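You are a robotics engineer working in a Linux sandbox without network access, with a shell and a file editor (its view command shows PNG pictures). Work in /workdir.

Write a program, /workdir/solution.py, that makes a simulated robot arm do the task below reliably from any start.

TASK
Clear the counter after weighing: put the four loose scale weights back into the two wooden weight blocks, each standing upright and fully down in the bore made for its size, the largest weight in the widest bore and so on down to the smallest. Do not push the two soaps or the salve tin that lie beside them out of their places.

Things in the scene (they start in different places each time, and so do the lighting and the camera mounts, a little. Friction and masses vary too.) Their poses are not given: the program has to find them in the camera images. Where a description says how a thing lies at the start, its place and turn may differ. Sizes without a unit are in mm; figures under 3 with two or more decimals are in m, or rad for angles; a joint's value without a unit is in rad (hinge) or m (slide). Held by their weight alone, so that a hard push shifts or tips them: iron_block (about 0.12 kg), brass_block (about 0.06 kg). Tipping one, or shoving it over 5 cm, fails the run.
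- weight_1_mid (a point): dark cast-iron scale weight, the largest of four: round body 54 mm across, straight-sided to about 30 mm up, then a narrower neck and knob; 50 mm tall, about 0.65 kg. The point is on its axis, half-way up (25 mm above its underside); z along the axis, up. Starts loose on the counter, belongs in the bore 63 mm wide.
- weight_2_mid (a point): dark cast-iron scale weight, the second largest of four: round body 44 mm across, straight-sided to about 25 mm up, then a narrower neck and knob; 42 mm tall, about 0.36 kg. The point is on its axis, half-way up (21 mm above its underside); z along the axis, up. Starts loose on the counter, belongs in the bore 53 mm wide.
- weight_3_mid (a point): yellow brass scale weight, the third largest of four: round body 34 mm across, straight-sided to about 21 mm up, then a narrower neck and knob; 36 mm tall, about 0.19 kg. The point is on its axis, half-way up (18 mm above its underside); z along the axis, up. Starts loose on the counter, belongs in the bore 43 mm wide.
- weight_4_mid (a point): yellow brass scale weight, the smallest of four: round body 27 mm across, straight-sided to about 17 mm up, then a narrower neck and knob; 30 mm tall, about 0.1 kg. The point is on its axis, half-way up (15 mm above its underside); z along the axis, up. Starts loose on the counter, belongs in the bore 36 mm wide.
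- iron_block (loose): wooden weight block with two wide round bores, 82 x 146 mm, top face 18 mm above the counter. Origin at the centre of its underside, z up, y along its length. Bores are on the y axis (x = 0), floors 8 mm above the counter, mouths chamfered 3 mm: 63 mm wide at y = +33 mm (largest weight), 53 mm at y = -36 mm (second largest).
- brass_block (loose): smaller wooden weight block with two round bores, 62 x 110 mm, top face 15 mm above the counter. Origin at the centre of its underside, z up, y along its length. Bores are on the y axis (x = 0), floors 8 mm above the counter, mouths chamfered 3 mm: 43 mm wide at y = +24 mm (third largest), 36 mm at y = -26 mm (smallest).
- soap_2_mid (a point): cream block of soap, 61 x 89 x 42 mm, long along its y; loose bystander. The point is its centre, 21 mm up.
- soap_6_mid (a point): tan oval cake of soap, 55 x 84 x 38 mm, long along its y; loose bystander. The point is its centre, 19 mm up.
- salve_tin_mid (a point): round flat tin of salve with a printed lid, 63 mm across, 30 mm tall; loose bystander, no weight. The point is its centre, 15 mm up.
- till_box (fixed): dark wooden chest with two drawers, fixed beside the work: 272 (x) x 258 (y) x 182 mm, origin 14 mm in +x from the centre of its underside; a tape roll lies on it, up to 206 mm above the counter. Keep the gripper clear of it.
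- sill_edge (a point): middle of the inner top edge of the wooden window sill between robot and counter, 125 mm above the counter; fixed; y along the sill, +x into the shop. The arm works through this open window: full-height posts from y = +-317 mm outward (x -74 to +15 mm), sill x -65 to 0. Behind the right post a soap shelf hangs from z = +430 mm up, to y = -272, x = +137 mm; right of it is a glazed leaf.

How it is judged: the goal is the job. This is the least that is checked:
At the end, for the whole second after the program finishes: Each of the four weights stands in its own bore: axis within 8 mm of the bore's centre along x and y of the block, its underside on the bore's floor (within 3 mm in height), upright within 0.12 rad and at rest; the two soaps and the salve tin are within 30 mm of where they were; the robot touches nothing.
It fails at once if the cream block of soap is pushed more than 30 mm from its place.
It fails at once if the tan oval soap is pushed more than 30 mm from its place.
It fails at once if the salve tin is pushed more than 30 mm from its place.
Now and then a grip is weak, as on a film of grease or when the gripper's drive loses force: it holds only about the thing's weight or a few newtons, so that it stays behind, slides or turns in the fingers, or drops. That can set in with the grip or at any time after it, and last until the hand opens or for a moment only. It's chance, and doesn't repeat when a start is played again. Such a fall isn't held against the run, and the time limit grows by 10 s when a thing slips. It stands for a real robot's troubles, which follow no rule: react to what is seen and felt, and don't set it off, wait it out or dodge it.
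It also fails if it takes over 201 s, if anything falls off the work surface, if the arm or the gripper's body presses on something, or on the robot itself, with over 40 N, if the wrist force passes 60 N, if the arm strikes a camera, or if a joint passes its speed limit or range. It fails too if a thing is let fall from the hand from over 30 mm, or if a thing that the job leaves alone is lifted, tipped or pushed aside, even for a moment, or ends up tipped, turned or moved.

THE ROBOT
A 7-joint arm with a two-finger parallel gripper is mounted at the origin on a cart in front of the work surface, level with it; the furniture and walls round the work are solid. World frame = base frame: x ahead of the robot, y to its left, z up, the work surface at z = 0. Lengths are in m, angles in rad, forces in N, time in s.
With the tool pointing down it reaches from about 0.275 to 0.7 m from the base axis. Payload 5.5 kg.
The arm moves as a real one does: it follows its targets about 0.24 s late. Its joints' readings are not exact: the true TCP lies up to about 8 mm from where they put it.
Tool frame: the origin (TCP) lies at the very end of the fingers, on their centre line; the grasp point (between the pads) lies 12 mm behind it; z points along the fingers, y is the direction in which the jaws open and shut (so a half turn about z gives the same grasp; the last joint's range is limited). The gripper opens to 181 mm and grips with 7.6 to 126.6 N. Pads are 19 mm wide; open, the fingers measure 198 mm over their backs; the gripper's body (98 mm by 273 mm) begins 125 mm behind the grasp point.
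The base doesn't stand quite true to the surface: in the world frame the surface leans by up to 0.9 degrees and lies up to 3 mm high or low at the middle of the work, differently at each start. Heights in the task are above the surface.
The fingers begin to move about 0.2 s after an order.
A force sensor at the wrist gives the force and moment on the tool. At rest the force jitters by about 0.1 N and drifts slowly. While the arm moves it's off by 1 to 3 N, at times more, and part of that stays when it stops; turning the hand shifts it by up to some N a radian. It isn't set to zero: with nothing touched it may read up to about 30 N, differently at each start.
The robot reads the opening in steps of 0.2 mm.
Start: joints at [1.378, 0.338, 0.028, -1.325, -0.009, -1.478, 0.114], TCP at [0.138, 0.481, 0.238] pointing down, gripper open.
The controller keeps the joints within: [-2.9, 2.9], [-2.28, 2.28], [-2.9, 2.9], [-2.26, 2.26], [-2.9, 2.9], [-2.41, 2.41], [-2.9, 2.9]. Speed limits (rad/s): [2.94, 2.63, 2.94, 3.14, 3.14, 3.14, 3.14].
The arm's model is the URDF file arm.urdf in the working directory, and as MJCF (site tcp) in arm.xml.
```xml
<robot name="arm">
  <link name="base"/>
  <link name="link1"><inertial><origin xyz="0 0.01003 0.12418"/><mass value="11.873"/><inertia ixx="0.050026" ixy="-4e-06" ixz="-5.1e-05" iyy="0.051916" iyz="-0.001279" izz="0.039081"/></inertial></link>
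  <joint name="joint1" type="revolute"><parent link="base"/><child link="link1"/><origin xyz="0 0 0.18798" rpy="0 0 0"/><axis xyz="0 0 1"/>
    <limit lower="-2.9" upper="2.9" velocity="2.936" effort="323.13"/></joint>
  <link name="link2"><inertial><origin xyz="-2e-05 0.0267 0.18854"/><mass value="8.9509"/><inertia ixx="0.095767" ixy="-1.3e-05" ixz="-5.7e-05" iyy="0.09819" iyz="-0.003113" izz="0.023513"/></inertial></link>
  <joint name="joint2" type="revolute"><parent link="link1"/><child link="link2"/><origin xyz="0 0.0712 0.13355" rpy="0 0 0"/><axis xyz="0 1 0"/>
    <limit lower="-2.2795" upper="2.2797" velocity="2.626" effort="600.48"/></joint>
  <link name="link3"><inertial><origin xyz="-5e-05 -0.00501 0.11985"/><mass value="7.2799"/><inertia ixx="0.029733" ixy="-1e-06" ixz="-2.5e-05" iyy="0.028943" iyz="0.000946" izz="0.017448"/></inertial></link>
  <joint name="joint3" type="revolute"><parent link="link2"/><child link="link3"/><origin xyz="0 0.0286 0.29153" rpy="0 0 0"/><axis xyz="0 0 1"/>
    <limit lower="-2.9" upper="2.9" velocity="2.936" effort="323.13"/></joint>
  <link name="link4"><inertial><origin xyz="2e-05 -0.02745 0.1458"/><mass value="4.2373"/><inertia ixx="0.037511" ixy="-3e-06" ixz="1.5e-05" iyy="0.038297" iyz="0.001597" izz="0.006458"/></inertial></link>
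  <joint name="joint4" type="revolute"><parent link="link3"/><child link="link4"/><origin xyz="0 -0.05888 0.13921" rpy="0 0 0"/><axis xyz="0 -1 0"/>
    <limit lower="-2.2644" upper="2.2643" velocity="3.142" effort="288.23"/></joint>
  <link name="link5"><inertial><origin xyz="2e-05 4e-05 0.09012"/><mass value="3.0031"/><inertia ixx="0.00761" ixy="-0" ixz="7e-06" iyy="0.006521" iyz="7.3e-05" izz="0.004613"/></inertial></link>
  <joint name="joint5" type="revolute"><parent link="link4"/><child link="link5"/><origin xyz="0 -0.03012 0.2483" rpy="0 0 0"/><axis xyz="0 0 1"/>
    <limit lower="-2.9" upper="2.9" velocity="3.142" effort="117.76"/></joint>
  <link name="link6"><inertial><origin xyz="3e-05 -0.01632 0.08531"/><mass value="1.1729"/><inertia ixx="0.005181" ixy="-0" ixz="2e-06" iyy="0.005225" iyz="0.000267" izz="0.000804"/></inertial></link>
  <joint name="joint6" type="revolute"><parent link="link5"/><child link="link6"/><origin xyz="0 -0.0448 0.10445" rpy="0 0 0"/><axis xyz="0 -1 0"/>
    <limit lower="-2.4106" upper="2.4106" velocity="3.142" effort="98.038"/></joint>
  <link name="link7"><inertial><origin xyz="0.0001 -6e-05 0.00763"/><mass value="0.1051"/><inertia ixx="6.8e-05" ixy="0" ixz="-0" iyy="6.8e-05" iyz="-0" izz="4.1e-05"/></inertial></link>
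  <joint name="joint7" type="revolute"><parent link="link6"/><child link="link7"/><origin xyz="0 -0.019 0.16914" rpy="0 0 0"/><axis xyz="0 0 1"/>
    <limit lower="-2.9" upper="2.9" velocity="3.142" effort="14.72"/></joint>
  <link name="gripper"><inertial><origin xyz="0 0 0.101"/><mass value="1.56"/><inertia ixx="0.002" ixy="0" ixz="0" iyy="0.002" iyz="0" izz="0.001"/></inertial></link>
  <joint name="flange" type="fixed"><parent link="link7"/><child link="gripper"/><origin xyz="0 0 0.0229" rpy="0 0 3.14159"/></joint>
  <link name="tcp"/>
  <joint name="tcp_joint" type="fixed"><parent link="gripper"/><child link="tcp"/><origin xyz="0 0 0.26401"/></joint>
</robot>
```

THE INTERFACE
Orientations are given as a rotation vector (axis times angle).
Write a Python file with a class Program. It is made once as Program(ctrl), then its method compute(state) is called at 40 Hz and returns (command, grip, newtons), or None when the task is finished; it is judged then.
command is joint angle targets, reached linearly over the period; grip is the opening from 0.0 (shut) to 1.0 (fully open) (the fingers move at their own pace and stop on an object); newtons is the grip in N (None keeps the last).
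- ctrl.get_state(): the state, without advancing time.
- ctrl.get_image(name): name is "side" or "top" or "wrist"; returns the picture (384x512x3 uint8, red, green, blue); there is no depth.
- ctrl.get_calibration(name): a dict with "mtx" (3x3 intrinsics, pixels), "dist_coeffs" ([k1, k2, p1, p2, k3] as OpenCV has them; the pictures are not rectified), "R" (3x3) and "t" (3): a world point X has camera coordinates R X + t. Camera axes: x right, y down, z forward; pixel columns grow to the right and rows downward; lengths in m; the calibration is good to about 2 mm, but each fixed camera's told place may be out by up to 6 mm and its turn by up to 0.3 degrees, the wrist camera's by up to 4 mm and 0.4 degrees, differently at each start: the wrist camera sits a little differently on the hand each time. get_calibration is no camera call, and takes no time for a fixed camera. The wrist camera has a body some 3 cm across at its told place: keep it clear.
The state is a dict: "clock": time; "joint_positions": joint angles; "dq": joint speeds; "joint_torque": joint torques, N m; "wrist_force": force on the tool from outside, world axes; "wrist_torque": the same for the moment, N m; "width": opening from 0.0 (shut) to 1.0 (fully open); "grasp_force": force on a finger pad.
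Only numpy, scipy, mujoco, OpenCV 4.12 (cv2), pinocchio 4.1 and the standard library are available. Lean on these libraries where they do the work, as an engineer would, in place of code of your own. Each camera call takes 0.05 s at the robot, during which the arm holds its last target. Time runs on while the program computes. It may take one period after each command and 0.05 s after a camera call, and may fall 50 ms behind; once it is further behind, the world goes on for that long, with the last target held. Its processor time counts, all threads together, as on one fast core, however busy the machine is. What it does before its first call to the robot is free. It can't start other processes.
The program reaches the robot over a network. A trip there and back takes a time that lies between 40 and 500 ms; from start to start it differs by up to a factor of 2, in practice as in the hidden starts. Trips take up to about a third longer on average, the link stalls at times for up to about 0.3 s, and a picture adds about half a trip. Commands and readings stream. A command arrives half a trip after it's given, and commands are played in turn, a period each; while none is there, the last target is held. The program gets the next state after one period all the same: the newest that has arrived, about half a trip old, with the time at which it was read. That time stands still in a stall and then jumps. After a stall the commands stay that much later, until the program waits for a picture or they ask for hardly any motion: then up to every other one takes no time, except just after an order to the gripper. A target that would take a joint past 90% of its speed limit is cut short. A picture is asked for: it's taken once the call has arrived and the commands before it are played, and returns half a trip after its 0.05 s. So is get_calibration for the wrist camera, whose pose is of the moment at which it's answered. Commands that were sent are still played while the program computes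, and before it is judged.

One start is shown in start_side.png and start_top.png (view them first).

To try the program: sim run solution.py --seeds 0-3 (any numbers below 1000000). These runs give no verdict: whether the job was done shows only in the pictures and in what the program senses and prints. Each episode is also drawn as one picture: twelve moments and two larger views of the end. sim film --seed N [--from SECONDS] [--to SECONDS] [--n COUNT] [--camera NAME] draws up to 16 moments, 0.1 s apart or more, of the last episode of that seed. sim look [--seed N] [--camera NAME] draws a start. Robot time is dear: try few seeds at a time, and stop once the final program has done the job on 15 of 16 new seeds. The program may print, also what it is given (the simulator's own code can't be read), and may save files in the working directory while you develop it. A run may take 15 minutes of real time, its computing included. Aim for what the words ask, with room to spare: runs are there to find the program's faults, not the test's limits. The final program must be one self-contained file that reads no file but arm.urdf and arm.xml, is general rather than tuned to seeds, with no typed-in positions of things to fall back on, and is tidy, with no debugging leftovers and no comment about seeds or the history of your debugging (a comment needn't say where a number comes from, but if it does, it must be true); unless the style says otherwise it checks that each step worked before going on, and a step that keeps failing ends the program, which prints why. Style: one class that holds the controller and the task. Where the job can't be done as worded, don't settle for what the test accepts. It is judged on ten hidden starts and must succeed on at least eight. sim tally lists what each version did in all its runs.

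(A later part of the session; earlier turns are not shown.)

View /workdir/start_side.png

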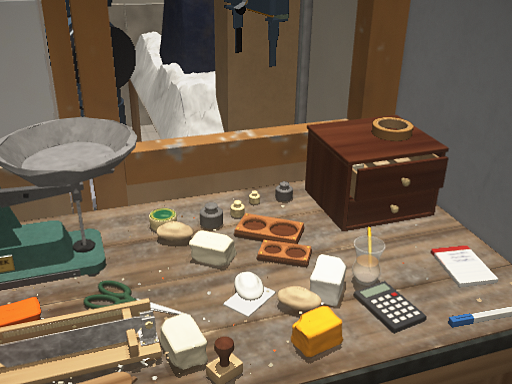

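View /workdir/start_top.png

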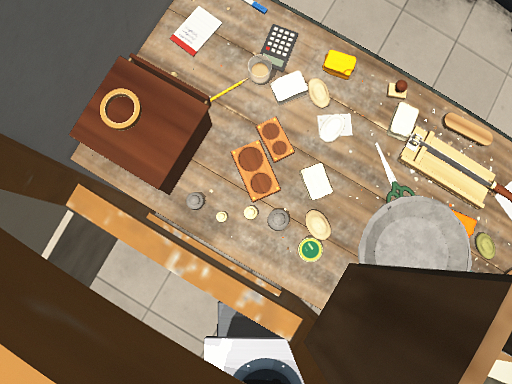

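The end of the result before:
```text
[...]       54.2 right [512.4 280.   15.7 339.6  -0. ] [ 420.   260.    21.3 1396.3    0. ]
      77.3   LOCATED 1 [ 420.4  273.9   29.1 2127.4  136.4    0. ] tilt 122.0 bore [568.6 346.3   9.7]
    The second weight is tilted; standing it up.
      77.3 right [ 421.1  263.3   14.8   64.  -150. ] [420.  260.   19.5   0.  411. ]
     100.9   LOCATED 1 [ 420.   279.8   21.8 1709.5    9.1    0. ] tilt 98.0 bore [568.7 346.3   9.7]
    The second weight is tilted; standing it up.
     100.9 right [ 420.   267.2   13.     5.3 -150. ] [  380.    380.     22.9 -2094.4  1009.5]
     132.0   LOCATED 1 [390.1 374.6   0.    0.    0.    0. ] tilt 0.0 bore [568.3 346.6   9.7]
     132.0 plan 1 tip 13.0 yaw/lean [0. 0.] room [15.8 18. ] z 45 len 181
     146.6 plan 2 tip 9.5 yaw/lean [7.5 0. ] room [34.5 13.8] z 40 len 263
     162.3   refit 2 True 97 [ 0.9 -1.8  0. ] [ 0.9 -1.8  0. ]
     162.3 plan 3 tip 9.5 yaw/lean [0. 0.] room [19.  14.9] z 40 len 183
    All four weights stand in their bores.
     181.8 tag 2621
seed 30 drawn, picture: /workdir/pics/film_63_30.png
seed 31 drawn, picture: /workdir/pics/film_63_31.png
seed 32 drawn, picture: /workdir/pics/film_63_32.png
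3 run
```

```bash
cd /workdir; cat solution.py | head -420; awk 'length>110' solution.py | wc -l
```

```bash
cd /workdir; cat solution.py | tail -n +421
```

```text
"""Put four scale weights into the bores of their two wooden blocks.

The top camera gives the rough layout.  Wrist pictures are then fitted with the known
shapes, which also calibrates the camera's mount and the counter's plane.  Each weight is
carried low round the other things, let down into its bore, and looked at afterwards.

All places are in the counter frame: x into the shop, y along the sill, z above the counter.
A hand pose is (x, y, z, yaw, lean): the TCP, the direction of the jaws, and a turn about
that direction which takes the gripper's body towards the camera's side.
"""
from itertools import product
from types import SimpleNamespace

import cv2
import mujoco
import numpy as np
from scipy import ndimage
from scipy.optimize import least_squares
from scipy.spatial.transform import Rotation

RATE = 40
JOINT_LIMIT = np.array([2.9, 2.28, 2.9, 2.26, 2.9, 2.41, 2.9]) - 0.05
ELBOW = -0.45            # joint 3: swings the forearm away from the right post
WRIST_LENGTH = 0.456     # from the TCP back to joint 6
STROKE = 0.181
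PAD_HALF_WIDTH = 0.0095
CARRY_NEWTONS = 40.0
SET_DOWN_NEWTONS = (13.0, 10.0, 8.0, 8.0)   # light, so a weight that lands early slides up
GRIP_HEIGHT = (0.013, 0.013, 0.0095, 0.0095)  # fingertips above a weight's underside
JAW_GAP = 0.0055         # on each side of a weight, before it is gripped
HOVER = 0.085            # fingertips' height when the hand travels empty
RIGHTING_HEIGHT = 0.12   # and when it turns a fallen weight
HIGH_CARRY = 0.068       # a weight's underside when it must pass over the others
RESCUE_CLEARANCE, MIN_CLEARANCE, AMPLE_CLEARANCE = 0.001, 0.003, 0.015
SETTLING_TILT = 0.55     # a weight let go at this tilt falls back on its base
TOUCH_SLACK = 0.003      # how far short of its target a weight's landing may stop the arm
TRIES = 8

# Things 0 to 3 are the weights, 4 and 5 the blocks.
WEIGHTS, BLOCKS, FINGERS = (0, 1, 2, 3), (4, 5), 6
FIRST_POSE = 16          # where their poses begin in the estimate
NAME = ("largest weight", "second weight", "third weight", "smallest weight",
        "iron block", "brass block", "fingers")
RADIUS = np.array([0.027, 0.022, 0.017, 0.0135])
SHOULDER = np.array([0.030, 0.025, 0.021, 0.017])
HEIGHT = np.array([0.050, 0.042, 0.036, 0.030, 0.018, 0.015])
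KNOB = ((0.35, 0.8), (0.57, 0.87), (0.57, 0.91), (0.3, 0.985))   # shares of radius and height
METAL = ("iron", "iron", "brass", "brass")
HOME = (4, 4, 5, 5)
BORE_Y = (0.033, -0.036, 0.024, -0.026)
BORE_RADIUS = (0.0315, 0.0265, 0.0215, 0.018)
BORE_FLOOR = 0.008
BORE_LIP = 0.004         # depth at which a bore's dark wall is seen to begin
HALF_SIZE = {4: (0.041, 0.073), 5: (0.031, 0.055)}
FACE_INSET = 0.002       # a block's top face is this much smaller than its foot, all round

SILL_TOP, SILL_DEPTH, WINDOW_HALF = 0.125, 0.065, 0.317
TILL_TOP, CLUTTER_TOP = 0.182, 0.045

# Plan views cover this part of the counter frame, one cell each CELL metres.
CELL = 0.002
GRID = np.stack(np.meshgrid(np.arange(-0.1, 1.0, CELL), np.arange(-0.4, 0.9, CELL),
                            indexing="ij"), axis=-1)


class Program:
    def __init__(self, ctrl):
        cv2.setNumThreads(1)
        self.ctrl = ctrl
        self.model = mujoco.MjModel.from_xml_path("arm.xml")
        self.data = mujoco.MjData(self.model)

        # All that is fitted to pictures lives in one vector.
        self.estimate = np.zeros(FIRST_POSE + 6 * 6)
        self.mount_error = self.estimate[:6]          # shift and turn of the wrist camera
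        self.plane = self.estimate[6:9]               # two tilts and the height of the counter
        self.joint_error = self.estimate[9:16]        # true angles less their readings
        self.pose = self.estimate[FIRST_POSE:].reshape(6, 6)   # underside's centre, rotation vector
        self.heading = np.eye(3)
        self.middle = np.array([0.5, 0.0])            # middle of the arm's reach, for a start
        self.mount = self.lens = self.till = self.sill = self.clutter = None
        self.obstacles = []

        self.state = self.joints = self.target = None
        self.opening, self.newtons = STROKE, CARRY_NEWTONS
        self.task = self.run()

    # ---------------------------------------------------------------- controller

    def compute(self, state):
        self.state = state
        try:
            next(self.task)
        except StopIteration:
            return None
        except RuntimeError as reason:
            print(f"Stopped: {reason}")
            return None
        return self.joints, self.opening / STROKE, self.newtons

    def forward(self, joints):
        """Rotation and place of the TCP in the world."""
        self.data.qpos[:] = joints + self.joint_error
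        mujoco.mj_kinematics(self.model, self.data)
        return self.data.site_xmat[0].reshape(3, 3).copy(), self.data.site_xpos[0].copy()

    @staticmethod
    def hand_axes(pose):
        down = np.array([[0, 1, 0], [1, 0, 0], [0, 0, -1]])
        return Rotation.from_euler("ZX", np.multiply(pose, [0, 0, 0, 1, -1])[..., 3:]).as_matrix() @ down

    def inverse(self, pose, joints):
        """Joint angles near these for a hand pose, joint 3 unchanged; None if there are none."""
        axes, origin = self.counter_frame()
        rotation, place = axes @ self.hand_axes(pose), axes @ pose[:3] + origin
        joints, moving, jacobian = joints.copy(), [0, 1, 3, 4, 5, 6], np.zeros((6, 7))
        for _ in range(40):
            now_rotation, now_place = self.forward(joints)
            error = np.r_[place - now_place, Rotation.from_matrix(rotation @ now_rotation.T).as_rotvec()]
            if np.abs(error).max() < 2e-5:
                return joints if np.all(np.abs(joints) < JOINT_LIMIT) and joints[3] < -0.08 else None
            mujoco.mj_comPos(self.model, self.data)
            mujoco.mj_jacSite(self.model, self.data, jacobian[:3], jacobian[3:], 0)
            part = jacobian[:, moving]
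            step = part.T @ np.linalg.solve(part @ part.T + 1e-5 * np.eye(6), error)
            joints[moving] += step * min(1, 0.3 / np.abs(step).max())
        return None

    def follow(self, path, speed=0.25, elbow=ELBOW, stop=None):
        """Move smoothly through these hand poses.  Returns False if `stop()` cut the move short."""
        path = np.vstack([self.target, path])
        hops = np.diff(path, axis=0)
        length = np.r_[0, np.cumsum(np.linalg.norm(hops * [1, 1, 1, 0.2, 0.5], axis=1) + 1e-9)]
        ticks = round(RATE * max(1.5 * length[-1] / speed, 0.3 + 2 * np.sqrt(length[-1])))
        first_elbow = self.joints[2]
        for share in (1 - np.cos(np.linspace(0, np.pi, ticks + 1)[1:])) / 2:
            if stop and stop():
                return False
            pose = np.array([np.interp(share * length[-1], length, part) for part in path.T])
            seed = self.joints.copy()
            seed[2] = first_elbow + share * (elbow - first_elbow)
            joints = self.inverse(pose, seed)
            if joints is None:
                raise RuntimeError(f"the hand cannot reach {pose.round(3)}")
            self.target, self.joints = pose, joints
            yield
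        return True

    def wait(self, seconds, until=None):
        """Hold still this long, or until the condition is met.  Returns whether it was."""
        for _ in range(round(seconds * RATE)):
            if until and until():
                return True
            yield
        return False

    def settle(self, slack=0.001):
        """Wait for the arm to come to rest this close to its target.  Returns whether it did."""
        place = self.forward(self.joints)[1]

        def arrived():
            return (np.linalg.norm(self.forward(self.state["joint_positions"])[1] - place) < slack
                    and np.abs(self.state["dq"]).max() < 0.015)

        return (yield from self.wait(3, arrived))

    def open_to(self, opening):
        self.opening = opening
        if not (yield from self.wait(3, lambda: abs(self.width() - opening) < 0.001)):
            raise RuntimeError("the fingers do not open")

    def width(self):
        return self.state["width"] * STROKE

    def travel(self, pose):
        """Take the empty hand up, across at hover height, and to this pose."""
        if self.target[2] < HOVER - 0.001:
            yield from self.follow([self.above(self.target, HOVER)])
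        yield from self.follow([pose])

    def above(self, pose, height):
        """The pose at this height, drawn in towards the base if the arm is too short for it."""
        for share in (1, 0.99, 0.98, 0.97, 0.96):
            raised = np.r_[share * pose[:2], height, pose[3:]]
            if self.inverse(raised, self.joints) is not None:
                return raised
        raise RuntimeError(f"the hand cannot rise above {pose[:2].round(3)}")

    def look(self):
        """A wrist picture, taken at rest."""
        if not (yield from self.settle()):
            raise RuntimeError("the arm does not arrive at its target")
        image = self.ctrl.get_image("wrist")
        self.state = self.ctrl.get_state()
        return self.make_view(image, self.lens, np.array(self.state["joint_positions"]), self.width())

    # ---------------------------------------------------------------- cameras

    def counter_frame(self):
        """Rotation and origin of the counter frame in the world."""
        tilt = cv2.Rodrigues(np.array([*self.plane[:2], 0]))[0]
        pivot = np.array([*self.middle, 0])
        return self.heading @ tilt, self.heading @ (pivot - tilt @ pivot) + [0, 0, self.plane[2]]

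    def make_view(self, image, lens, joints=None, opening=0.0):
        """A picture with its colour features, which shadows leave unchanged."""
        image = image.astype(np.float32)
        red, green, blue = np.moveaxis(np.log(image + 2), -1, 0)
        yellow = green - red + 0.6 * (green - blue)
        glare = np.clip((image[..., 1] - 230) / 25, 0, 1)
        features = {"wood": red - blue, "iron": blue - red, "bore": red - 2 * green + blue,
                    "red": red - green - 0.3 * (green - blue), "dark": -red, "yellow": yellow,
                    "brass": np.clip(yellow + 0.14 * glare, -0.03, 0.14)}
        return SimpleNamespace(image=image, features=features, lens=lens, joints=joints,
                               opening=opening)

    def tool_to_camera(self):
        """The wrist camera's told mount with the fitted correction."""
        turn = cv2.Rodrigues(self.mount_error[3:])[0]
        rotation, place = self.mount
        return turn @ rotation, -turn @ rotation @ (place + self.mount_error[:3])

    def counter_to_camera(self, view):
        if view.joints is None:
            rotation, shift = view.lens["R"], view.lens["t"]
        else:
            rotation, shift = self.tool_to_camera()
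            tool_axes, tool_place = self.forward(view.joints)
            rotation = rotation @ tool_axes.T
            shift = shift - rotation @ tool_place
        axes, origin = self.counter_frame()
        return rotation @ axes, rotation @ origin + shift

    def thing_to_camera(self, view, thing):
        if thing == FINGERS:
            return self.tool_to_camera()
        rotation, shift = self.counter_to_camera(view)
        return rotation @ self.attitude(thing), rotation @ self.pose[thing, :3] + shift

    def attitude(self, thing):
        return cv2.Rodrigues(self.pose[thing, 3:])[0]

    @staticmethod
    def project(view, transform, points):
        """Pixels of points; those far outside the lens model's range stay outside the picture."""
        seen = points @ transform[0].T + transform[1]
        flat = seen[..., :2] / np.maximum(seen[..., 2:], 0.01)
        square = np.minimum(np.sum(flat ** 2, axis=-1, keepdims=True), 1.4)
        k1, k2 = view.lens["dist_coeffs"][:2]
        matrix = view.lens["mtx"]
        return flat * (1 + k1 * square + k2 * square ** 2) * np.diag(matrix)[:2] + matrix[:2, 2]

    @staticmethod
    def sample(picture, pixels):
        return cv2.remap(picture, pixels.astype(np.float32), None, cv2.INTER_LINEAR,
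                         borderMode=cv2.BORDER_REPLICATE)

    def plan_view(self, view, height):
        """The features on GRID, as if all lay at this height, less those of the bare counter."""
        points = np.dstack([GRID, np.full(GRID.shape[:2], height)])
        pixels = self.project(view, self.counter_to_camera(view), points)
        plan = {name: self.sample(picture, pixels) for name, picture in view.features.items()}
        seen = self.sample(self.cover(view, self.hand_covers(view)), pixels) == 0
        near = seen & (np.abs(GRID - self.middle).max(axis=-1) < 0.15)
        return {name: seen * (picture - np.median(picture[near])) for name, picture in plan.items()}

    # ---------------------------------------------------------------- rough layout

    @staticmethod
    def largest_blob(mask):
        _, labels, stats, _ = cv2.connectedComponentsWithStats(mask.astype(np.uint8))
        if len(stats) < 2:
            raise RuntimeError("the furniture is not in the top picture")
        return labels == 1 + np.argmax(stats[1:, cv2.CC_STAT_AREA])

    def find_till(self, top):
        """Cells of the till's red wood: exact at its foot, generous on its far sides."""
        plan = self.plan_view(top, 0.0)
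        red = (plan["wood"] > 0.35) & (plan["red"] > 0.22)
        return GRID[self.largest_blob(ndimage.binary_opening(red, iterations=3))]

    def find_furniture(self, top):
        """Turn the counter frame square to the till, then find the till and the sill in it."""
        turn = np.radians(cv2.minAreaRect(self.find_till(top).astype(np.float32))[2])
        turn = (turn + np.pi / 4) % (np.pi / 2) - np.pi / 4
        self.heading = Rotation.from_rotvec([0, 0, turn]).as_matrix()
        self.middle = self.middle @ self.heading[:2, :2]
        self.till = np.percentile(self.find_till(top), [0.2, 99.8], axis=0)

        plan = self.plan_view(top, SILL_TOP)
        deep, long = round(SILL_DEPTH / CELL), round(2 * WINDOW_HALF / CELL)
        outline = np.zeros((deep + 8, long + 8), np.float32)
        outline[:4, 4:-4] = outline[-4:, 4:-4] = 1 / long
        outline[4:-4, :4] = outline[4:-4, -4:] = 1 / deep
        outline[4:8, 4:-4] -= 1 / long
        outline[-8:-4, 4:-4] -= 1 / long
        outline[4:-4, 4:8] -= 1 / deep
        outline[4:-4, -8:-4] -= 1 / deep
        score = cv2.filter2D(plan["dark"], -1, outline)
        score[cv2.blur(plan["wood"], (long, deep)) < 0.3] = -np.inf
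        score[GRID[..., 0] > self.till[0, 0]] = -np.inf
        if not score.max() > 2:
            raise RuntimeError("the window sill was not found")
        self.sill = GRID.reshape(-1, 2)[np.argmax(score)] + [SILL_DEPTH / 2, 0]

    def work_area(self):
        """Cells of the counter in front of the window, beside the till and within reach."""
        x, y = GRID[..., 0], GRID[..., 1]
        return ((x > self.sill[0] + 0.03) & (np.abs(y - self.sill[1]) < WINDOW_HALF)
                & (y < self.till[0, 1] - 0.005) & (np.hypot(x, y) < 0.84))

    def find_blocks(self, view):
        """Rough (x, y, yaw) of the blocks, by matching templates of their faces and bores."""
        plan = self.plan_view(view, HEIGHT[4])
        wood = np.clip(plan["wood"] / 0.3 - 0.7, 0, 1) * self.work_area()
        rows, columns = np.nonzero(ndimage.binary_opening(wood > 0.5, iterations=4))
        if len(rows) == 0:
            raise RuntimeError("no weight block was found")
        crop = np.s_[max(rows.min() - 25, 0):rows.max() + 25,
                     max(columns.min() - 25, 0):columns.max() + 25]
        wood, bore, cells = wood[crop].astype(np.float32), plan["bore"][crop], GRID[crop]
        bore = wood * np.clip((bore - np.median(bore[wood > 0.5])) / 0.1, -1, 1)
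        offsets = np.moveaxis(np.mgrid[-48:49, -48:49], 0, -1) * CELL
        found = []
        for block in BLOCKS:
            best = (0.0,)
            for yaw in np.radians(np.arange(-180, 180, 4)):
                local = offsets @ self.turn(yaw)
                outside = np.max(np.abs(local) - HALF_SIZE[block], axis=-1)
                face, rim = outside < 0, (outside >= 0) & (outside < 0.006)
                holes = np.any([np.hypot(local[..., 0], local[..., 1] - BORE_Y[w]) < BORE_RADIUS[w]
                                for w in WEIGHTS if HOME[w] == block], axis=0)
                score = (cv2.filter2D(wood, -1, (face - 1.0 * rim) / face.sum())
                         + cv2.filter2D(bore, -1, (2.0 * holes - face) / face.sum()))
                if score.max() > best[0]:
                    best = (score.max(), *cells.reshape(-1, 2)[np.argmax(score)], yaw)
            if best[0] < 0.8:
                raise RuntimeError(f"the {NAME[block]} was not found")
            found.append(best[1:])
            local = (cells - best[1:3]) @ self.turn(best[3])
            taken = np.all(np.abs(local) < HALF_SIZE[block], axis=-1)
            wood[taken] = bore[taken] = 0
        return np.array(found)

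    @staticmethod
    def turn(angle):
        return np.array([[np.cos(angle), -np.sin(angle)], [np.sin(angle), np.cos(angle)]])

    def weight_scores(self, view, weight, height):
        """For each cell, how well a disc of this weight's metal and size is centred there."""
        plan = self.plan_view(view, height)
        if METAL[weight] == "iron":
            like = np.clip(plan["iron"] / 0.1 - 1, 0, 1) * (plan["red"] > -0.1)
        else:
            like = np.clip(plan["brass"] / 0.05 - 1, 0, 1) * (plan["red"] < 0)
        x, y = np.mgrid[-20:21, -20:21] * CELL
        distance = np.hypot(x, y) - RADIUS[weight]
        ring = (distance >= 0) & (distance < 0.008)
        parts = [distance < 0] + [ring & (a * x >= 0) & (b * y >= 0) for a in (-1, 1) for b in (-1, 1)]
        disc, *around = (cv2.filter2D(like.astype(np.float32), -1, part / part.sum()) for part in parts)
        return (disc - (np.mean(around, axis=0) + np.max(around, axis=0)) / 2) * self.work_area()

    def find_weights(self, top):
        """Rough places of the weights: for each metal, the best pair of a large and a small disc."""
        cells = GRID.reshape(-1, 2)
        for pair in ((0, 1), (2, 3)):
            options = []
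            for weight in pair:
                score = self.weight_scores(top, weight, 0.7 * SHOULDER[weight])
                peaks = np.flatnonzero((score == ndimage.maximum_filter(score, 15)) & (score > 0.25))
                options.append([(score.flat[peak], cells[peak]) for peak in peaks])
            pairs = [(a[0] + b[0], a[1], b[1]) for a, b in product(*options)
                     if np.linalg.norm(a[1] - b[1]) > 0.028]
            if not pairs:
                raise RuntimeError(f"the two {METAL[pair[0]]} weights were not found")
            self.pose[pair, :2] = max(pairs, key=lambda option: option[0])[1:]

    def find_clutter(self, top):
        """Cells taken by things other than weights, blocks and crumbs."""
        plan = self.plan_view(top, 0.025)
        taken = (cv2.blur(plan["yellow"], (3, 3)) > 0.028) | (plan["iron"] > 0.22) | (plan["dark"] < -0.27)
        taken = ndimage.binary_fill_holes(ndimage.binary_closing(taken & self.work_area()))
        for thing in WEIGHTS + BLOCKS:
            taken &= self.distance_to(thing, GRID) > 0.006
        return GRID[ndimage.binary_opening(taken, iterations=7)]

    def distance_to(self, thing, points):
        """Distance in plan from a weight or a block; negative inside."""
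        if thing in WEIGHTS:
            axis = self.attitude(thing)[:2, 2] * HEIGHT[thing] / 2
            return (np.linalg.norm(points - self.pose[thing, :2] - axis, axis=-1)
                    - RADIUS[thing] - 0.4 * np.linalg.norm(axis))
        local = (points - self.pose[thing, :2]) @ self.turn(self.pose[thing, 5])
        return self.box_distance(np.abs(local) - HALF_SIZE[thing])

    @staticmethod
    def box_distance(excess):
        return np.linalg.norm(np.maximum(excess, 0), axis=-1) + np.minimum(excess.max(axis=-1), 0)

    # ---------------------------------------------------------------- fitting shapes to edges

    @staticmethod
    def circle(radius, height, count=48):
        angle = np.linspace(0, 2 * np.pi, count, endpoint=False)
        return np.c_[radius * np.cos(angle), radius * np.sin(angle), np.full(count, height)]

    def parts(self, thing):
        """The thing's convex parts, as points in its own frame."""
        if thing in BLOCKS:
            x, y = HALF_SIZE[thing]
            foot = list(product((-x, x), (-y, y), (0,)))
            x, y = x - FACE_INSET, y - FACE_INSET
            return [np.array(foot + list(product((-x, x), (-y, y), (HEIGHT[thing],))))]
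        radius, shoulder = RADIUS[thing], SHOULDER[thing]
        body = ((radius - 0.0012, 0), (radius, 0.001), (radius, shoulder - 0.0005),
                (radius - 0.0015, shoulder + 0.001))
        knob = np.multiply(KNOB, (radius, HEIGHT[thing]))
        return [np.vstack([self.circle(*ring) for ring in profile]) for profile in (body, knob)]

    def hull(self, thing):
0
```

```text
        return np.vstack(self.parts(thing))

    def silhouette(self, view, thing, spacing):
        """Points about `spacing` metres apart round the thing's silhouette, and their normals."""
        transform, rims = self.thing_to_camera(view, thing), []
        for points in self.parts(thing):
            pixels = self.project(view, transform, points).astype(np.float32)
            ring = cv2.convexHull(pixels, returnPoints=False).ravel()
            rims.append((points[np.r_[ring, ring[0]]], pixels[np.r_[ring, ring[0]]]))
        found = []
        for points, pixels in rims:
            sides = np.diff(pixels, axis=0)
            length = np.r_[0, np.cumsum(np.linalg.norm(sides, axis=1))]
            step = spacing * view.lens["mtx"][0, 0] / max(transform[1][2], 0.1)
            for at in np.interp(np.arange(step / 2, length[-1], step), length, np.arange(len(length))):
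                side, share = int(at), at % 1
                pixel = pixels[side] + share * sides[side]
                if all(other is pixels or cv2.pointPolygonTest(other, pixel.tolist(), False) < 0
                       for _, other in rims):
                    found.append([*(points[side] + share * (points[side + 1] - points[side])),
                                  *(sides[side, ::-1] * [1, -1] / np.linalg.norm(sides[side]))])
        found = np.array(found or [[0, 0, 0, 1, 0]], float)
        return found[:, :3], found[:, 3:]

    def outline(self, view, thing):
        """The thing's edges in this view: (feature that is high inside, points, outward normals)."""
        transform = self.thing_to_camera(view, thing)

        def edge(feature, points, tangents, inside):
            pixels = self.project(view, transform, points)
            along = self.project(view, transform, points + 0.01 * tangents) - pixels
            normals = along[:, ::-1] * [1, -1] / np.linalg.norm(along, axis=1, keepdims=True)
            side = np.sum(normals * (pixels - self.project(view, transform, np.array(inside))), axis=1)
            return feature, points, normals * np.sign(side)[:, None]

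        if thing in WEIGHTS:
            return [(METAL[thing], *self.silhouette(view, thing, RADIUS[thing] / 6))]
        if thing in BLOCKS:
            edges = [("wood", *self.silhouette(view, thing, 0.007))]
            for weight in WEIGHTS:
                if HOME[weight] == thing:
                    rim = self.circle(BORE_RADIUS[weight], 0, 28)
                    centre = np.array([0, BORE_Y[weight], HEIGHT[thing] - BORE_LIP])
                    edges.append(edge("bore", rim + centre, np.cross([0, 0, 1], rim), centre))
            return edges
        edges, x = [], PAD_HALF_WIDTH
        for y in (-view.opening / 2, view.opening / 2):
            tip = np.linspace((-0.65 * x, y, 0), (0.65 * x, y, 0), 10)
            far_side = np.linspace((-x, y, -0.005), (-x, y, -0.055), 12)
            edges += [edge("dark", line, line[1] - line[0], (0, y, -0.03)) for line in (tip, far_side)]
        return edges

    def cover(self, view, bodies):
        """Mask of the picture's border and of these (transform, points) convex bodies."""
        mask = np.zeros(view.image.shape[:2], np.uint8)
        mask[[0, -1]] = mask[:, [0, -1]] = 1
        for transform, points in bodies:
            pixels = np.round(self.project(view, transform, points)).astype(np.int32)
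            cv2.fillConvexPoly(mask, cv2.convexHull(pixels), 1)
        return cv2.dilate(mask, np.ones((5, 5), np.uint8))

    def hand_covers(self, view):
        """The hand as the wrist camera sees it: slimmer on that side than its bounding boxes."""
        if view.joints is None:
            return []
        return [(self.tool_to_camera(), np.minimum(list(product(*box)), [0.021, 1, 1]))
                for box in self.hand_boxes(view.opening)]

    def hidden(self, view, thing):
        """Mask of the pixels where something else may cover this thing's edges."""
        if thing == FINGERS:
            return self.cover(view, [])
        others = WEIGHTS if thing in WEIGHTS else WEIGHTS + BLOCKS
        bodies = [(self.thing_to_camera(view, other), self.hull(other))
                  for other in others if other != thing]
        till = np.array(list(product(*self.till.T, (0, TILL_TOP))))
        return self.cover(view, bodies + self.hand_covers(view) + [(self.counter_to_camera(view), till)])

    @staticmethod
    def hand_boxes(opening):
        """The fingers, their roots, their carriages and the body, as boxes in the tool frame."""
        boxes = [((-0.049, 0.049), (-0.137, 0.137), (-0.235, -0.137))]
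        for side in (-1, 1):
            for half, thick, span in ((0.0105, 0.010, (-0.07, 0)), (0.017, 0.025, (-0.125, -0.07)),
                                      (0.025, 0.05, (-0.137, -0.125))):
                boxes.append(((-half, half), side * (opening / 2 + np.array([0, thick])), span))
        return boxes

    def measure_edges(self, view, thing, reach):
        """Search up to `reach` pixels across the outline.

        Returns the model points, their normals, the pixels found, and how many were in sight.
        The feature picks the edge; the sharpest change of colour next to it places it.
        """
        transform, hidden = self.thing_to_camera(view, thing), self.hidden(view, thing)
        steps = np.arange(-reach - 3, reach + 3.1, 0.25)
        features, points, normals = zip(*self.outline(view, thing))
        strips = []
        for feature, where, across in zip(features, points, normals):
            pixels = (self.project(view, transform, where)[:, None]
                      + steps[:, None] * across[:, None])
            aside = across[:, None, ::-1] * [1, -1]
            strips.append([pixels] + [sum(self.sample(picture, pixels + k * aside) for k in (-1, 0, 1)) / 3
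                                      for picture in (view.features[feature], view.image)])
        pixels, level, colour = (np.concatenate(part) for part in zip(*strips))
        points, normals = np.vstack(points), np.vstack(normals)
        rows = np.arange(len(points))

        fall = -10 * ndimage.gaussian_filter1d(level, 4, axis=1, order=1) * (np.abs(steps) <= reach)
        rough = np.argmax(fall, axis=1)
        change = np.linalg.norm(ndimage.gaussian_filter1d(colour, 2, axis=1, order=1), axis=-1)
        fine = np.argmax(change * (np.abs(steps - steps[rough, None]) <= 1), axis=1)
        fine = np.where((np.abs(fine - rough) < 4) & (change[rows, fine] > 2), fine, rough)
        in_sight = self.sample(hidden, pixels[:, [12, len(steps) // 2, -13]]).max(axis=1) == 0
        good = in_sight & (fall[rows, rough] > 0.04) & (np.abs(steps[rough]) < reach)
        return points[good], normals[good], pixels[rows, fine][good], in_sight.sum()

    def fit(self, views, things, free, spread, reaches=(6, 3, 2)):
        """Adjust the `free` entries of the estimate, each by about its `spread`, to the edges.

        Returns for each thing the share of its edge points in sight that the fit explains.
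        """
        start = self.estimate[free]

        def misses(edges):
            return [np.sum((self.project(view, self.thing_to_camera(view, thing), points) - pixels)
                           * normals, axis=1) for view, thing, points, normals, pixels, _ in edges]

        def residuals(step, edges):
            self.estimate[free] = start + step * spread
            miss = np.concatenate(misses(edges)) / 0.4
            return np.r_[np.sign(miss) * np.sqrt(np.log1p(miss ** 2)), step]

        step = np.zeros(len(start))
        for reach in reaches:
            edges = [(view, thing, *self.measure_edges(view, thing, reach))
                     for view in views for thing in things]
            step = least_squares(residuals, step, args=(edges,), max_nfev=8, ftol=1e-3).x
            self.estimate[free] = start + step * spread
        explained, in_sight = np.zeros(FINGERS + 1), np.zeros(FINGERS + 1)
        for edge, miss in zip(edges, misses(edges)):
            explained[edge[1]] += np.sum(np.abs(miss) < 0.8)
            in_sight[edge[1]] += edge[-1]
        return (explained / np.maximum(in_sight, 15))[list(things)]

    @staticmethod
    def entries(things, parts):
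        """Indices into the estimate of these parts of the things' poses."""
        return [FIRST_POSE + 6 * thing + part for thing in things for part in parts]

    def read_layout(self, top):
        """Everything that the top picture gives."""
        self.find_furniture(top)
        self.pose[np.ix_(BLOCKS, (0, 1, 5))] = self.find_blocks(top)
        self.find_weights(top)
        self.clutter = self.find_clutter(top)
        self.middle = self.pose[:, :2].mean(axis=0)

    def calibrate(self, views):
        """Fit the camera's mount, the counter's plane and all six things to the survey."""
        told = self.pose[:, :2].copy()
        self.pose[:, :2] += np.mean(self.find_blocks(views[0])[:, :2] - told[4:], axis=0)
        self.fit(views, [FINGERS], [0, 1, 2], 0.003, reaches=(8, 3))
        free = (list(range(FIRST_POSE)) + self.entries(WEIGHTS + BLOCKS, (0, 1))
                + self.entries(BLOCKS, (5,)))
        spread = np.r_[[0.003] * 3, [0.005] * 3, 0.01, 0.01, 0.005, [0.004] * 7,
                       [0.01] * 12, 0.1, 0.1]
        things = WEIGHTS + BLOCKS + (FINGERS,)
        quality = self.fit(views, things, free, spread, reaches=(7, 4, 2))
        shift = np.mean(self.pose[:, :2] - told, axis=0)
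        self.till, self.sill, self.clutter = self.till + shift, self.sill + shift, self.clutter + shift
        for thing, share in zip(things, quality):
            if share < 0.4:
                raise RuntimeError(f"the {NAME[thing]} did not fit the wrist pictures")

    # ---------------------------------------------------------------- planning

    def map_obstacles(self, weight):
        """Distance maps of all but this weight, as (map, top, worth of room above the top)."""
        free = np.ones(GRID.shape[:2], np.uint8)
        free[self.cell(self.clutter)] = 0
        clutter = cv2.distanceTransform(free, cv2.DIST_L2, 5) * CELL - 0.003
        till = self.box_distance(np.abs(GRID - self.till.mean(axis=0)) - np.ptp(self.till, axis=0) / 2)
        window = WINDOW_HALF - 0.01 - np.abs(GRID[..., 1] - self.sill[1])
        self.obstacles = [(clutter, CLUTTER_TOP, 1), (till - 0.006, TILL_TOP, 1),
                          (GRID[..., 0] - self.sill[0], SILL_TOP, 2), (window, np.inf, 1)]
        self.obstacles += [(self.distance_to(block, GRID), self.pose[block, 2] + HEIGHT[block], 6)
                           for block in BLOCKS]
        self.obstacles += [(self.distance_to(other, GRID), self.placed_hull(other)[:, 2].max(), 1)
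                           for other in WEIGHTS if other != weight]

    @staticmethod
    def cell(points):
        index = np.clip(np.round((points[..., :2] - GRID[0, 0]) / CELL).astype(int),
                        0, np.subtract(GRID.shape[:2], 1))
        return index[..., 0], index[..., 1]

    def placed_hull(self, thing):
        return self.hull(thing) @ self.attitude(thing).T + self.pose[thing, :3]

    def hand_points(self, opening):
        """Points round the lower rim of each part of the hand, in the tool frame."""
        points = []
        for xs, ys, (_, z) in self.hand_boxes(opening):
            corners = np.array([(xs[i], ys[j], z) for i, j in ((0, 0), (0, 1), (1, 1), (1, 0))])
            for start, end in zip(corners, np.roll(corners, 1, axis=0)):
                count = int(np.ceil(np.linalg.norm(end - start) / 0.016))
                points.append(np.linspace(start, end, count, endpoint=False))
        return np.vstack(points)

    def clearance(self, poses, points):
        """For each hand pose, the least room between these tool-frame points and any obstacle."""
        poses = np.atleast_2d(poses)
        placed = points @ self.hand_axes(poses).transpose(0, 2, 1) + poses[:, None, :3]
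        cells = self.cell(placed)
        return np.min([np.maximum(distance[cells], worth * (placed[..., 2] - top)).min(axis=1)
                       for distance, top, worth in self.obstacles], axis=0)

    def bore(self, weight):
        """Centre of the floor of the weight's bore."""
        block = HOME[weight]
        return self.pose[block, :3] + self.attitude(block) @ [0, BORE_Y[weight], BORE_FLOOR]

    def choose_grip(self, weight):
        """Offset from the weight's underside to the hand pose with most room at both ends."""
        self.map_obstacles(weight)
        grips = np.array([(0, 0, GRIP_HEIGHT[weight] + extra + PAD_HALF_WIDTH * abs(lean), yaw, lean)
                          for extra in (0, 0.003) for yaw in np.radians(np.arange(-90, 91, 7.5))
                          for lean in (0, -0.07, -0.14, 0.07)])
        points = self.hand_points(2 * (RADIUS[weight] + JAW_GAP))
        ends = [grips + np.r_[place, 0, 0] for place in (self.pose[weight, :3], self.bore(weight))]
        room = np.array([np.minimum(self.clearance(end, points), AMPLE_CLEARANCE) for end in ends])
        merit = (room.min(axis=0) + 0.2 * room.mean(axis=0) - 3 * grips[:, 2]
                 - 0.002 * np.abs(grips[:, 3]) - 0.015 * np.abs(grips[:, 4]))
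        for best in np.argsort(-merit):
            if room[:, best].min() > MIN_CLEARANCE and all(
                    self.inverse(end[best] + [0, 0, 0.03, 0, 0], self.joints) is not None for end in ends):
                return grips[best]
        raise RuntimeError(f"there is no room to grip the {NAME[weight]}")

    def choose_path(self, weight, grip):
        """A low curve from above the weight to above its bore, clear of tall things.

        It keeps over bare counter as far as it can, where a dropped weight stays upright, and
        high enough for one to fall clear of the fingertips.  If no curve is free it goes over all.
        """
        ends = np.array([self.pose[weight, :2], self.bore(weight)[:2]])
        underside = max(HEIGHT[weight] - grip[2] + 0.003, 0.03, self.pose[weight, 2] + 0.015)
        load = (self.circle(RADIUS[weight], -grip[2], 16)) @ self.hand_axes(grip)
        points = np.vstack([self.hand_points(2 * RADIUS[weight]), load])
        share = np.linspace(0, 1, 30)[:, None]
        bends = np.array(list(product(np.linspace(-0.12, 0.12, 9), repeat=2)))[:, None]
        curves = ends[0] + share * (ends[1] - ends[0]) + 4 * share * (1 - share) * bends
        hops = np.linalg.norm(np.gradient(curves, axis=1), axis=-1)
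        over_block = np.min([self.distance_to(block, curves) for block in BLOCKS], axis=0) < RADIUS[weight]
        for height in (underside, HIGH_CARRY):
            paths = np.zeros(curves.shape[:2] + (5,)) + grip + [0, 0, height, 0, 0]
            paths[..., :2] = curves
            room = self.clearance(paths.reshape(-1, 5), points).reshape(curves.shape[:2])
            cost = np.sum(hops * (1 + 3 * over_block + 6 * np.maximum(1 - room / AMPLE_CLEARANCE, 0)), axis=1)
            needed = np.minimum(0.006, room[:, [0, -1]].min(axis=1) - 0.002)
< truncated lines 262-314 >
...s to take a tilted or lying weight, and those to set it down.

        Held square across, it is turned by leaning the hand until it will settle upright when let
        go.  Failing that it is only moved to open counter, where it settles or is gripped anew.
        """
        self.map_obstacles(weight)
        room = np.min([distance for distance, _, _ in self.obstacles], axis=0)
        bare = ((room > RADIUS[weight] + 0.025) & self.work_area()
                & (GRID[..., 0] > self.sill[0] + 0.09) & (GRID[..., 0] < self.pose[4:, 0].mean()))
        spots = GRID[::10, ::10][bare[::10, ::10]]
        grips = self.rescue_grips(weight)[:15] if len(spots) else []
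        for left_over, (pick, opening, square) in product((SETTLING_TILT, np.pi / 2), grips):
            points = self.arm_points(opening)
            above = np.r_[pick[:2], RIGHTING_HEIGHT, pick[3:]]
            inward = [above * [1, 1, 1, 1, 0], above, pick]
            joints = self.inverse(inward[0], self.joints)
            if joints is None or self.passable(inward, points, joints) is None:
                continue
            held = (self.placed_hull(weight) - pick[:3]) @ self.hand_axes(pick)
            axis = self.attitude(weight)[:, 2] @ self.hand_axes(pick)
            upright = -np.arctan2(axis[0], -axis[2])
            lean = np.clip(0, upright - left_over, upright + left_over) if square else 0.0
            lowest = (np.vstack([held, points]) @ self.hand_axes([0, 0, 0, 0, lean])[2]).min()
            places = np.array([(*spot, 0.004 - lowest, yaw, lean)
                               for spot in spots for yaw in np.radians(np.arange(-120, 121, 20))])
            places = places[self.roomy(places) & (self.clearance(places, points) > 0.012)]
            if len(places) == 0:
                continue
            cost = np.linalg.norm((places - pick) * [1, 1, 0, 0.05, 0], axis=1)
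            if (left_over if square else self.tilt(weight)) > 0.7:      # it will still be lying
                cost += 0.3 * np.abs(self.hand_axes(places)[:, 0] @ axis) - 6 * room[self.cell(places)]
            for place in places[np.argsort(cost)[:12]]:
                over = np.r_[place[:2], RIGHTING_HEIGHT, place[3:]]
                onward = [above, over * [1, 1, 1, 1, 0], over, place]
                if self.passable(onward, points, self.inverse(above, joints)) is not None:
                    return opening, inward, onward
        raise RuntimeError(f"there is no room to stand the {NAME[weight]} up")

    def choose_next(self, loose):
        """The weight with the farthest bore among those with room for a grip and a low path."""
        loose = sorted(loose, key=lambda weight: -self.bore(weight)[0])
        for weight in loose:
            try:
                if self.choose_path(weight, self.choose_grip(weight))[0, 2] < HIGH_CARRY:
                    return weight
            except RuntimeError:
                continue
        return loose[0]

    # ---------------------------------------------------------------- task

    def survey(self):
        """Read the layout, bring the hand in through the window, and measure it all closely."""
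        self.joints = np.array(self.state["joint_positions"])
        rotation, place = self.forward(self.joints)
        self.lens = self.ctrl.get_calibration("wrist")
        self.mount = (self.lens["R"] @ rotation,
                      rotation.T @ (-self.lens["R"].T @ self.lens["t"] - place))
        self.read_layout(self.make_view(self.ctrl.get_image("top"), self.ctrl.get_calibration("top")))

        jaws = self.heading.T @ rotation[:, 1]
        self.target = np.r_[self.heading.T @ place, np.arctan2(jaws[1], jaws[0]), 0]
        near, far = self.sill[0] + 0.14, max(self.pose[4:, 0].max(), self.sill[0] + 0.3)
        right = self.pose[:, 1].min() + 0.01
        left = min(right + 0.1, self.till[0, 1] - 0.15)
        yield from self.follow([[(near + far) / 2, left - 0.02, TILL_TOP + 0.05, 0, 0]], speed=0.4)
        views = []
        for x, y, z in (((near + far) / 2, left - 0.04, 0.17), (far, left, 0.1), (far, right, 0.1),
                        (near, right, 0.1), (near, left, 0.1)):
            yield from self.follow([self.above(np.array([x, y, 0, 0, 0]), z)])
            views.append((yield from self.look()))
        self.calibrate(views)

    def viewpoint(self, place, aside, height=0.1):
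        """A safe hand pose from which the wrist camera sees this place."""
        x = np.clip(place[0] + aside, self.sill[0] + 0.08, self.pose[4:, 0].max() + 0.04)
        y = np.clip(place[1] - 0.05, self.sill[1] - 0.2, self.till[0, 1] - 0.11)
        return self.above(np.array([x, y, 0, 0, 0]), height)

    def look_from_both_sides(self, place):
        views = []
        for aside in sorted((-0.1, 0.1), key=lambda aside: abs(place[0] + aside - self.target[0])):
            yield from self.travel(self.viewpoint(place, aside))
            views.append((yield from self.look()))
        return views

    def refit(self, views, thing, parts, reaches=(5, 2)):
        """Fit these parts of one thing's pose; keep the old pose if the pictures do not bear it out."""
        before = self.pose[thing].copy()
        spread = np.array([0.005, 0.005, 0.002, 0.1, 0.1, 0.1])[list(parts)]
        if self.fit(views, [thing], self.entries([thing], parts), spread, reaches)[0] > 0.45:
            return True
        self.pose[thing] = before
        return False

    def spot(self, view, weight):
        """Where the weight shows in this view, away from the other things, and how clearly."""
        score = self.weight_scores(view, weight, 0.025)
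        for other in WEIGHTS:
            if other != weight and METAL[other] == METAL[weight]:
                score[self.distance_to(other, GRID) < 0.008] = 0
        score[self.cell(self.clutter)] = 0
        return GRID.reshape(-1, 2)[np.argmax(score)], score.max()

    def locate(self, weight):
        """Find a weight that has got away, however it lies, and the blocks it may have knocked."""
        for aim in (self.pose[weight, :2], self.middle - [0, 0.12], self.middle + [0, 0.12]):
            yield from self.travel(self.viewpoint(aim, 0, 0.17))
            overview = yield from self.look()
            place, score = self.spot(overview, weight)
            if score > 0.3:
                break
        else:
            raise RuntimeError(f"the {NAME[weight]} is lost")
        views = [overview] + (yield from self.look_from_both_sides(place))
        self.fit_any_attitude(views, weight, place)
        for block in BLOCKS:
            if not self.refit(views, block, (0, 1, 5), (12, 6, 3, 2)):
                raise RuntimeError(f"the {NAME[block]} is lost")

    def fit_any_attitude(self, views, weight, place):
        """Fit the weight upright, leaning and lying near this place, and keep the best."""
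        starts = [(0.0, 0.0)] + list(product((0.6,), np.arange(4) * np.pi / 2))
        starts += product((1.6,), np.arange(12) * np.pi / 6)
        fits = []
        for tilt, direction in starts:
            self.pose[weight, 3:] = tilt * np.array([np.cos(direction), np.sin(direction), 0])
            self.pose[weight, :3] = (np.r_[place, RADIUS[weight]]
                                     - self.attitude(weight)[:, 2] * SHOULDER[weight] * 0.6)
            parts = (0, 1, 2, 3, 4) if tilt else (0, 1, 2)
            spread = np.array([0.01, 0.01, 0.01, 0.3, 0.3])[:len(parts)]
            share = self.fit(views, [weight], self.entries([weight], parts), spread, (10, 5, 3, 2))[0]
            fits.append((share + (0 if tilt else 0.07), self.pose[weight].copy()))
            if share > 0.9:
                break
        share, self.pose[weight] = max(fits, key=lambda fit: fit[0])
        if share < 0.4:
            raise RuntimeError(f"it is not clear how the {NAME[weight]} lies")
        if self.tilt(weight) < 0.12 and self.pose[weight, 2] < 0.003:
            self.pose[weight, 2:] = 0

    def tilt(self, weight):
        return np.arccos(np.clip(self.attitude(weight)[2, 2], -1, 1))

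    def seated(self, weight):
        miss = self.pose[weight, :3] - self.bore(weight)
        return np.hypot(*miss[:2]) < 0.0055 and abs(miss[2] - 0.001) < 0.003 and self.tilt(weight) < 0.12

    def pressing(self):
        """A test for the hand meeting something from now on."""
        rest = np.array(self.state["wrist_force"])
        return lambda: np.linalg.norm(self.state["wrist_force"] - rest) > 12

    def take(self, pose):
        """Go down to this pose and close the fingers.  Returns False if something is in the way."""
        reached = yield from self.follow([pose], speed=0.1, stop=self.pressing())
        if not (reached and (yield from self.settle())):
            return False
        self.opening, self.newtons = 0.0, CARRY_NEWTONS
        yield from self.wait(2.5, lambda: self.state["grasp_force"] > 0.7 * CARRY_NEWTONS)
        return True

    def set_down(self, weight, path, speed=0.04, stop=None):
        """Lower the weight with a light grip, until the path ends or it is felt to land."""
        self.newtons, pressing = SET_DOWN_NEWTONS[weight], self.pressing()
        yield from self.follow(path, speed, stop=lambda: pressing() or bool(stop and stop()))
        yield from self.settle(TOUCH_SLACK)

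    def slipped(self, weight):
        return abs(self.width() - 2 * RADIUS[weight] + 0.0015) > 0.004

    def let_go(self, weight):
        yield from self.open_to(2 * (RADIUS[weight] + JAW_GAP))

    def give_up_hold(self, weight, path):
        """After a slip: set down at the nearer end of the path what still hangs by its knob."""
        self.pose[weight, :2] = self.target[:2]
        yield from self.wait(0.7)
        if self.width() > 0.006:
            here = np.argmin(np.linalg.norm(path[:, :2] - self.target[:2], axis=1))
            onward = here > len(path) / 2
            rest = path[here:] if onward else path[here::-1]
            if len(rest) > 2:
                yield from self.follow(rest + [0, 0, 0.012, 0, 0], speed=0.06)
            floor = BORE_FLOOR if onward else 0.0
            height = min(self.target[2], floor + HEIGHT[weight] - 0.006)
            yield from self.set_down(weight, [np.r_[rest[-1, :2], height, rest[-1, 3:]]])
            self.pose[weight, :2] = self.target[:2]
        else:
            yield from self.follow([self.above(self.target, HOVER)])
        yield from self.let_go(weight)

    def transfer(self, weight):
        """One try at moving an upright weight into its bore.  Returns what went wrong, or None."""
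        grip = self.choose_grip(weight)
        path = self.choose_path(weight, grip)
        self.opening = 2 * (RADIUS[weight] + JAW_GAP)
        yield from self.travel(self.above(path[0], HOVER))
        yield from self.open_to(self.opening)
        if not self.refit([(yield from self.look())], weight, (0, 1)):
            return "was not where it had been seen"
        start = grip + np.r_[self.pose[weight, :3], 0, 0]
        if not (yield from self.take(start)) or self.slipped(weight):
            yield from self.let_go(weight)
            return "was not gripped"

        def slipped():
            return self.slipped(weight)

        path[0, :2] = start[:2]
        yield from self.follow(path[:1], stop=slipped)
        yield from self.settle()
        if not slipped() and self.state["grasp_force"] < 0.6 * CARRY_NEWTONS:
            yield from self.set_down(weight, [start + [0, 0, 0.002, 0, 0]], stop=slipped)
            yield from self.let_go(weight)
            return "was held too weakly"
        if (yield from self.follow(path, speed=0.14, stop=slipped)):
            self.pose[weight] = np.r_[self.target[:3] - grip[:3], 0, 0, 0]
            self.refit([(yield from self.look())], HOME[weight], (0, 1, 2, 5))
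            end = grip + np.r_[self.bore(weight) + [0, 0, 0.001], 0, 0]
            centred = np.r_[end[:2], self.target[2] - 0.005, end[3:]]
            yield from self.set_down(weight, [centred, end], stop=slipped)
        if slipped():
            yield from self.give_up_hold(weight, path)
            return "slipped"
        yield from self.let_go(weight)

        self.pose[weight] = np.r_[self.bore(weight), 0, 0, 0]
        yield from self.follow([self.above(self.target, HOVER)])
        if not (self.refit([(yield from self.look())], weight, (0, 1)) and self.seated(weight)):
            return "did not go into its bore"
        return None

    def put_away(self, weight):
        for _ in range(TRIES):
            if self.tilt(weight) > 0.12:
                print(f"The {NAME[weight]} is tilted; standing it up.")
                yield from self.stand_up(weight)
            else:
                trouble = yield from self.transfer(weight)
                if trouble is None:
                    return
                print(f"The {NAME[weight]} {trouble}; looking for it.")
            yield from self.locate(weight)
            if self.seated(weight):
                return
        raise RuntimeError(f"the {NAME[weight]} is not in its bore after {TRIES} tries")

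    def stand_up(self, weight):
        """One try at setting a tilted or lying weight upright on bare counter."""
        opening, inward, onward = self.choose_righting(weight)
        self.opening = opening
        yield from self.travel(inward[0])
        yield from self.open_to(opening)
        yield from self.follow([inward[1]])
        retreat = inward[1::-1]
        if (yield from self.take(inward[2])) and self.width() > RADIUS[weight]:
            yield from self.follow(onward[:1], speed=0.12)
            yield from self.settle()
            if self.width() > 0.006:
                for pose in onward[1:-1]:
                    yield from self.follow([pose])
                yield from self.set_down(weight, onward[-1:], speed=0.08)
                self.pose[weight, :2] = self.target[:2]
                retreat = onward[2:0:-1]
        yield from self.open_to(opening)
        for pose in retreat:
            yield from self.follow([pose])

    def run(self):
        yield from self.survey()
        loose = list(WEIGHTS)
        for _ in range(3):
            while loose:
                weight = self.choose_next(loose)
                yield from self.put_away(weight)
                loose.remove(weight)
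            views = yield from self.look_from_both_sides(self.pose[4:, :2].mean(axis=0) - [0, 0.02])
            for block in BLOCKS:
                self.refit(views, block, (0, 1, 2, 5))
            doubtful = [weight for weight in WEIGHTS
                        if not (self.refit(views, weight, (0, 1, 2)) and self.seated(weight))]
            for weight in doubtful:
                yield from self.locate(weight)
            loose = [weight for weight in doubtful if not self.seated(weight)]
            if not loose:
                print("All four weights stand in their bores.")
                return
        raise RuntimeError("the weights do not stay in their bores")
```

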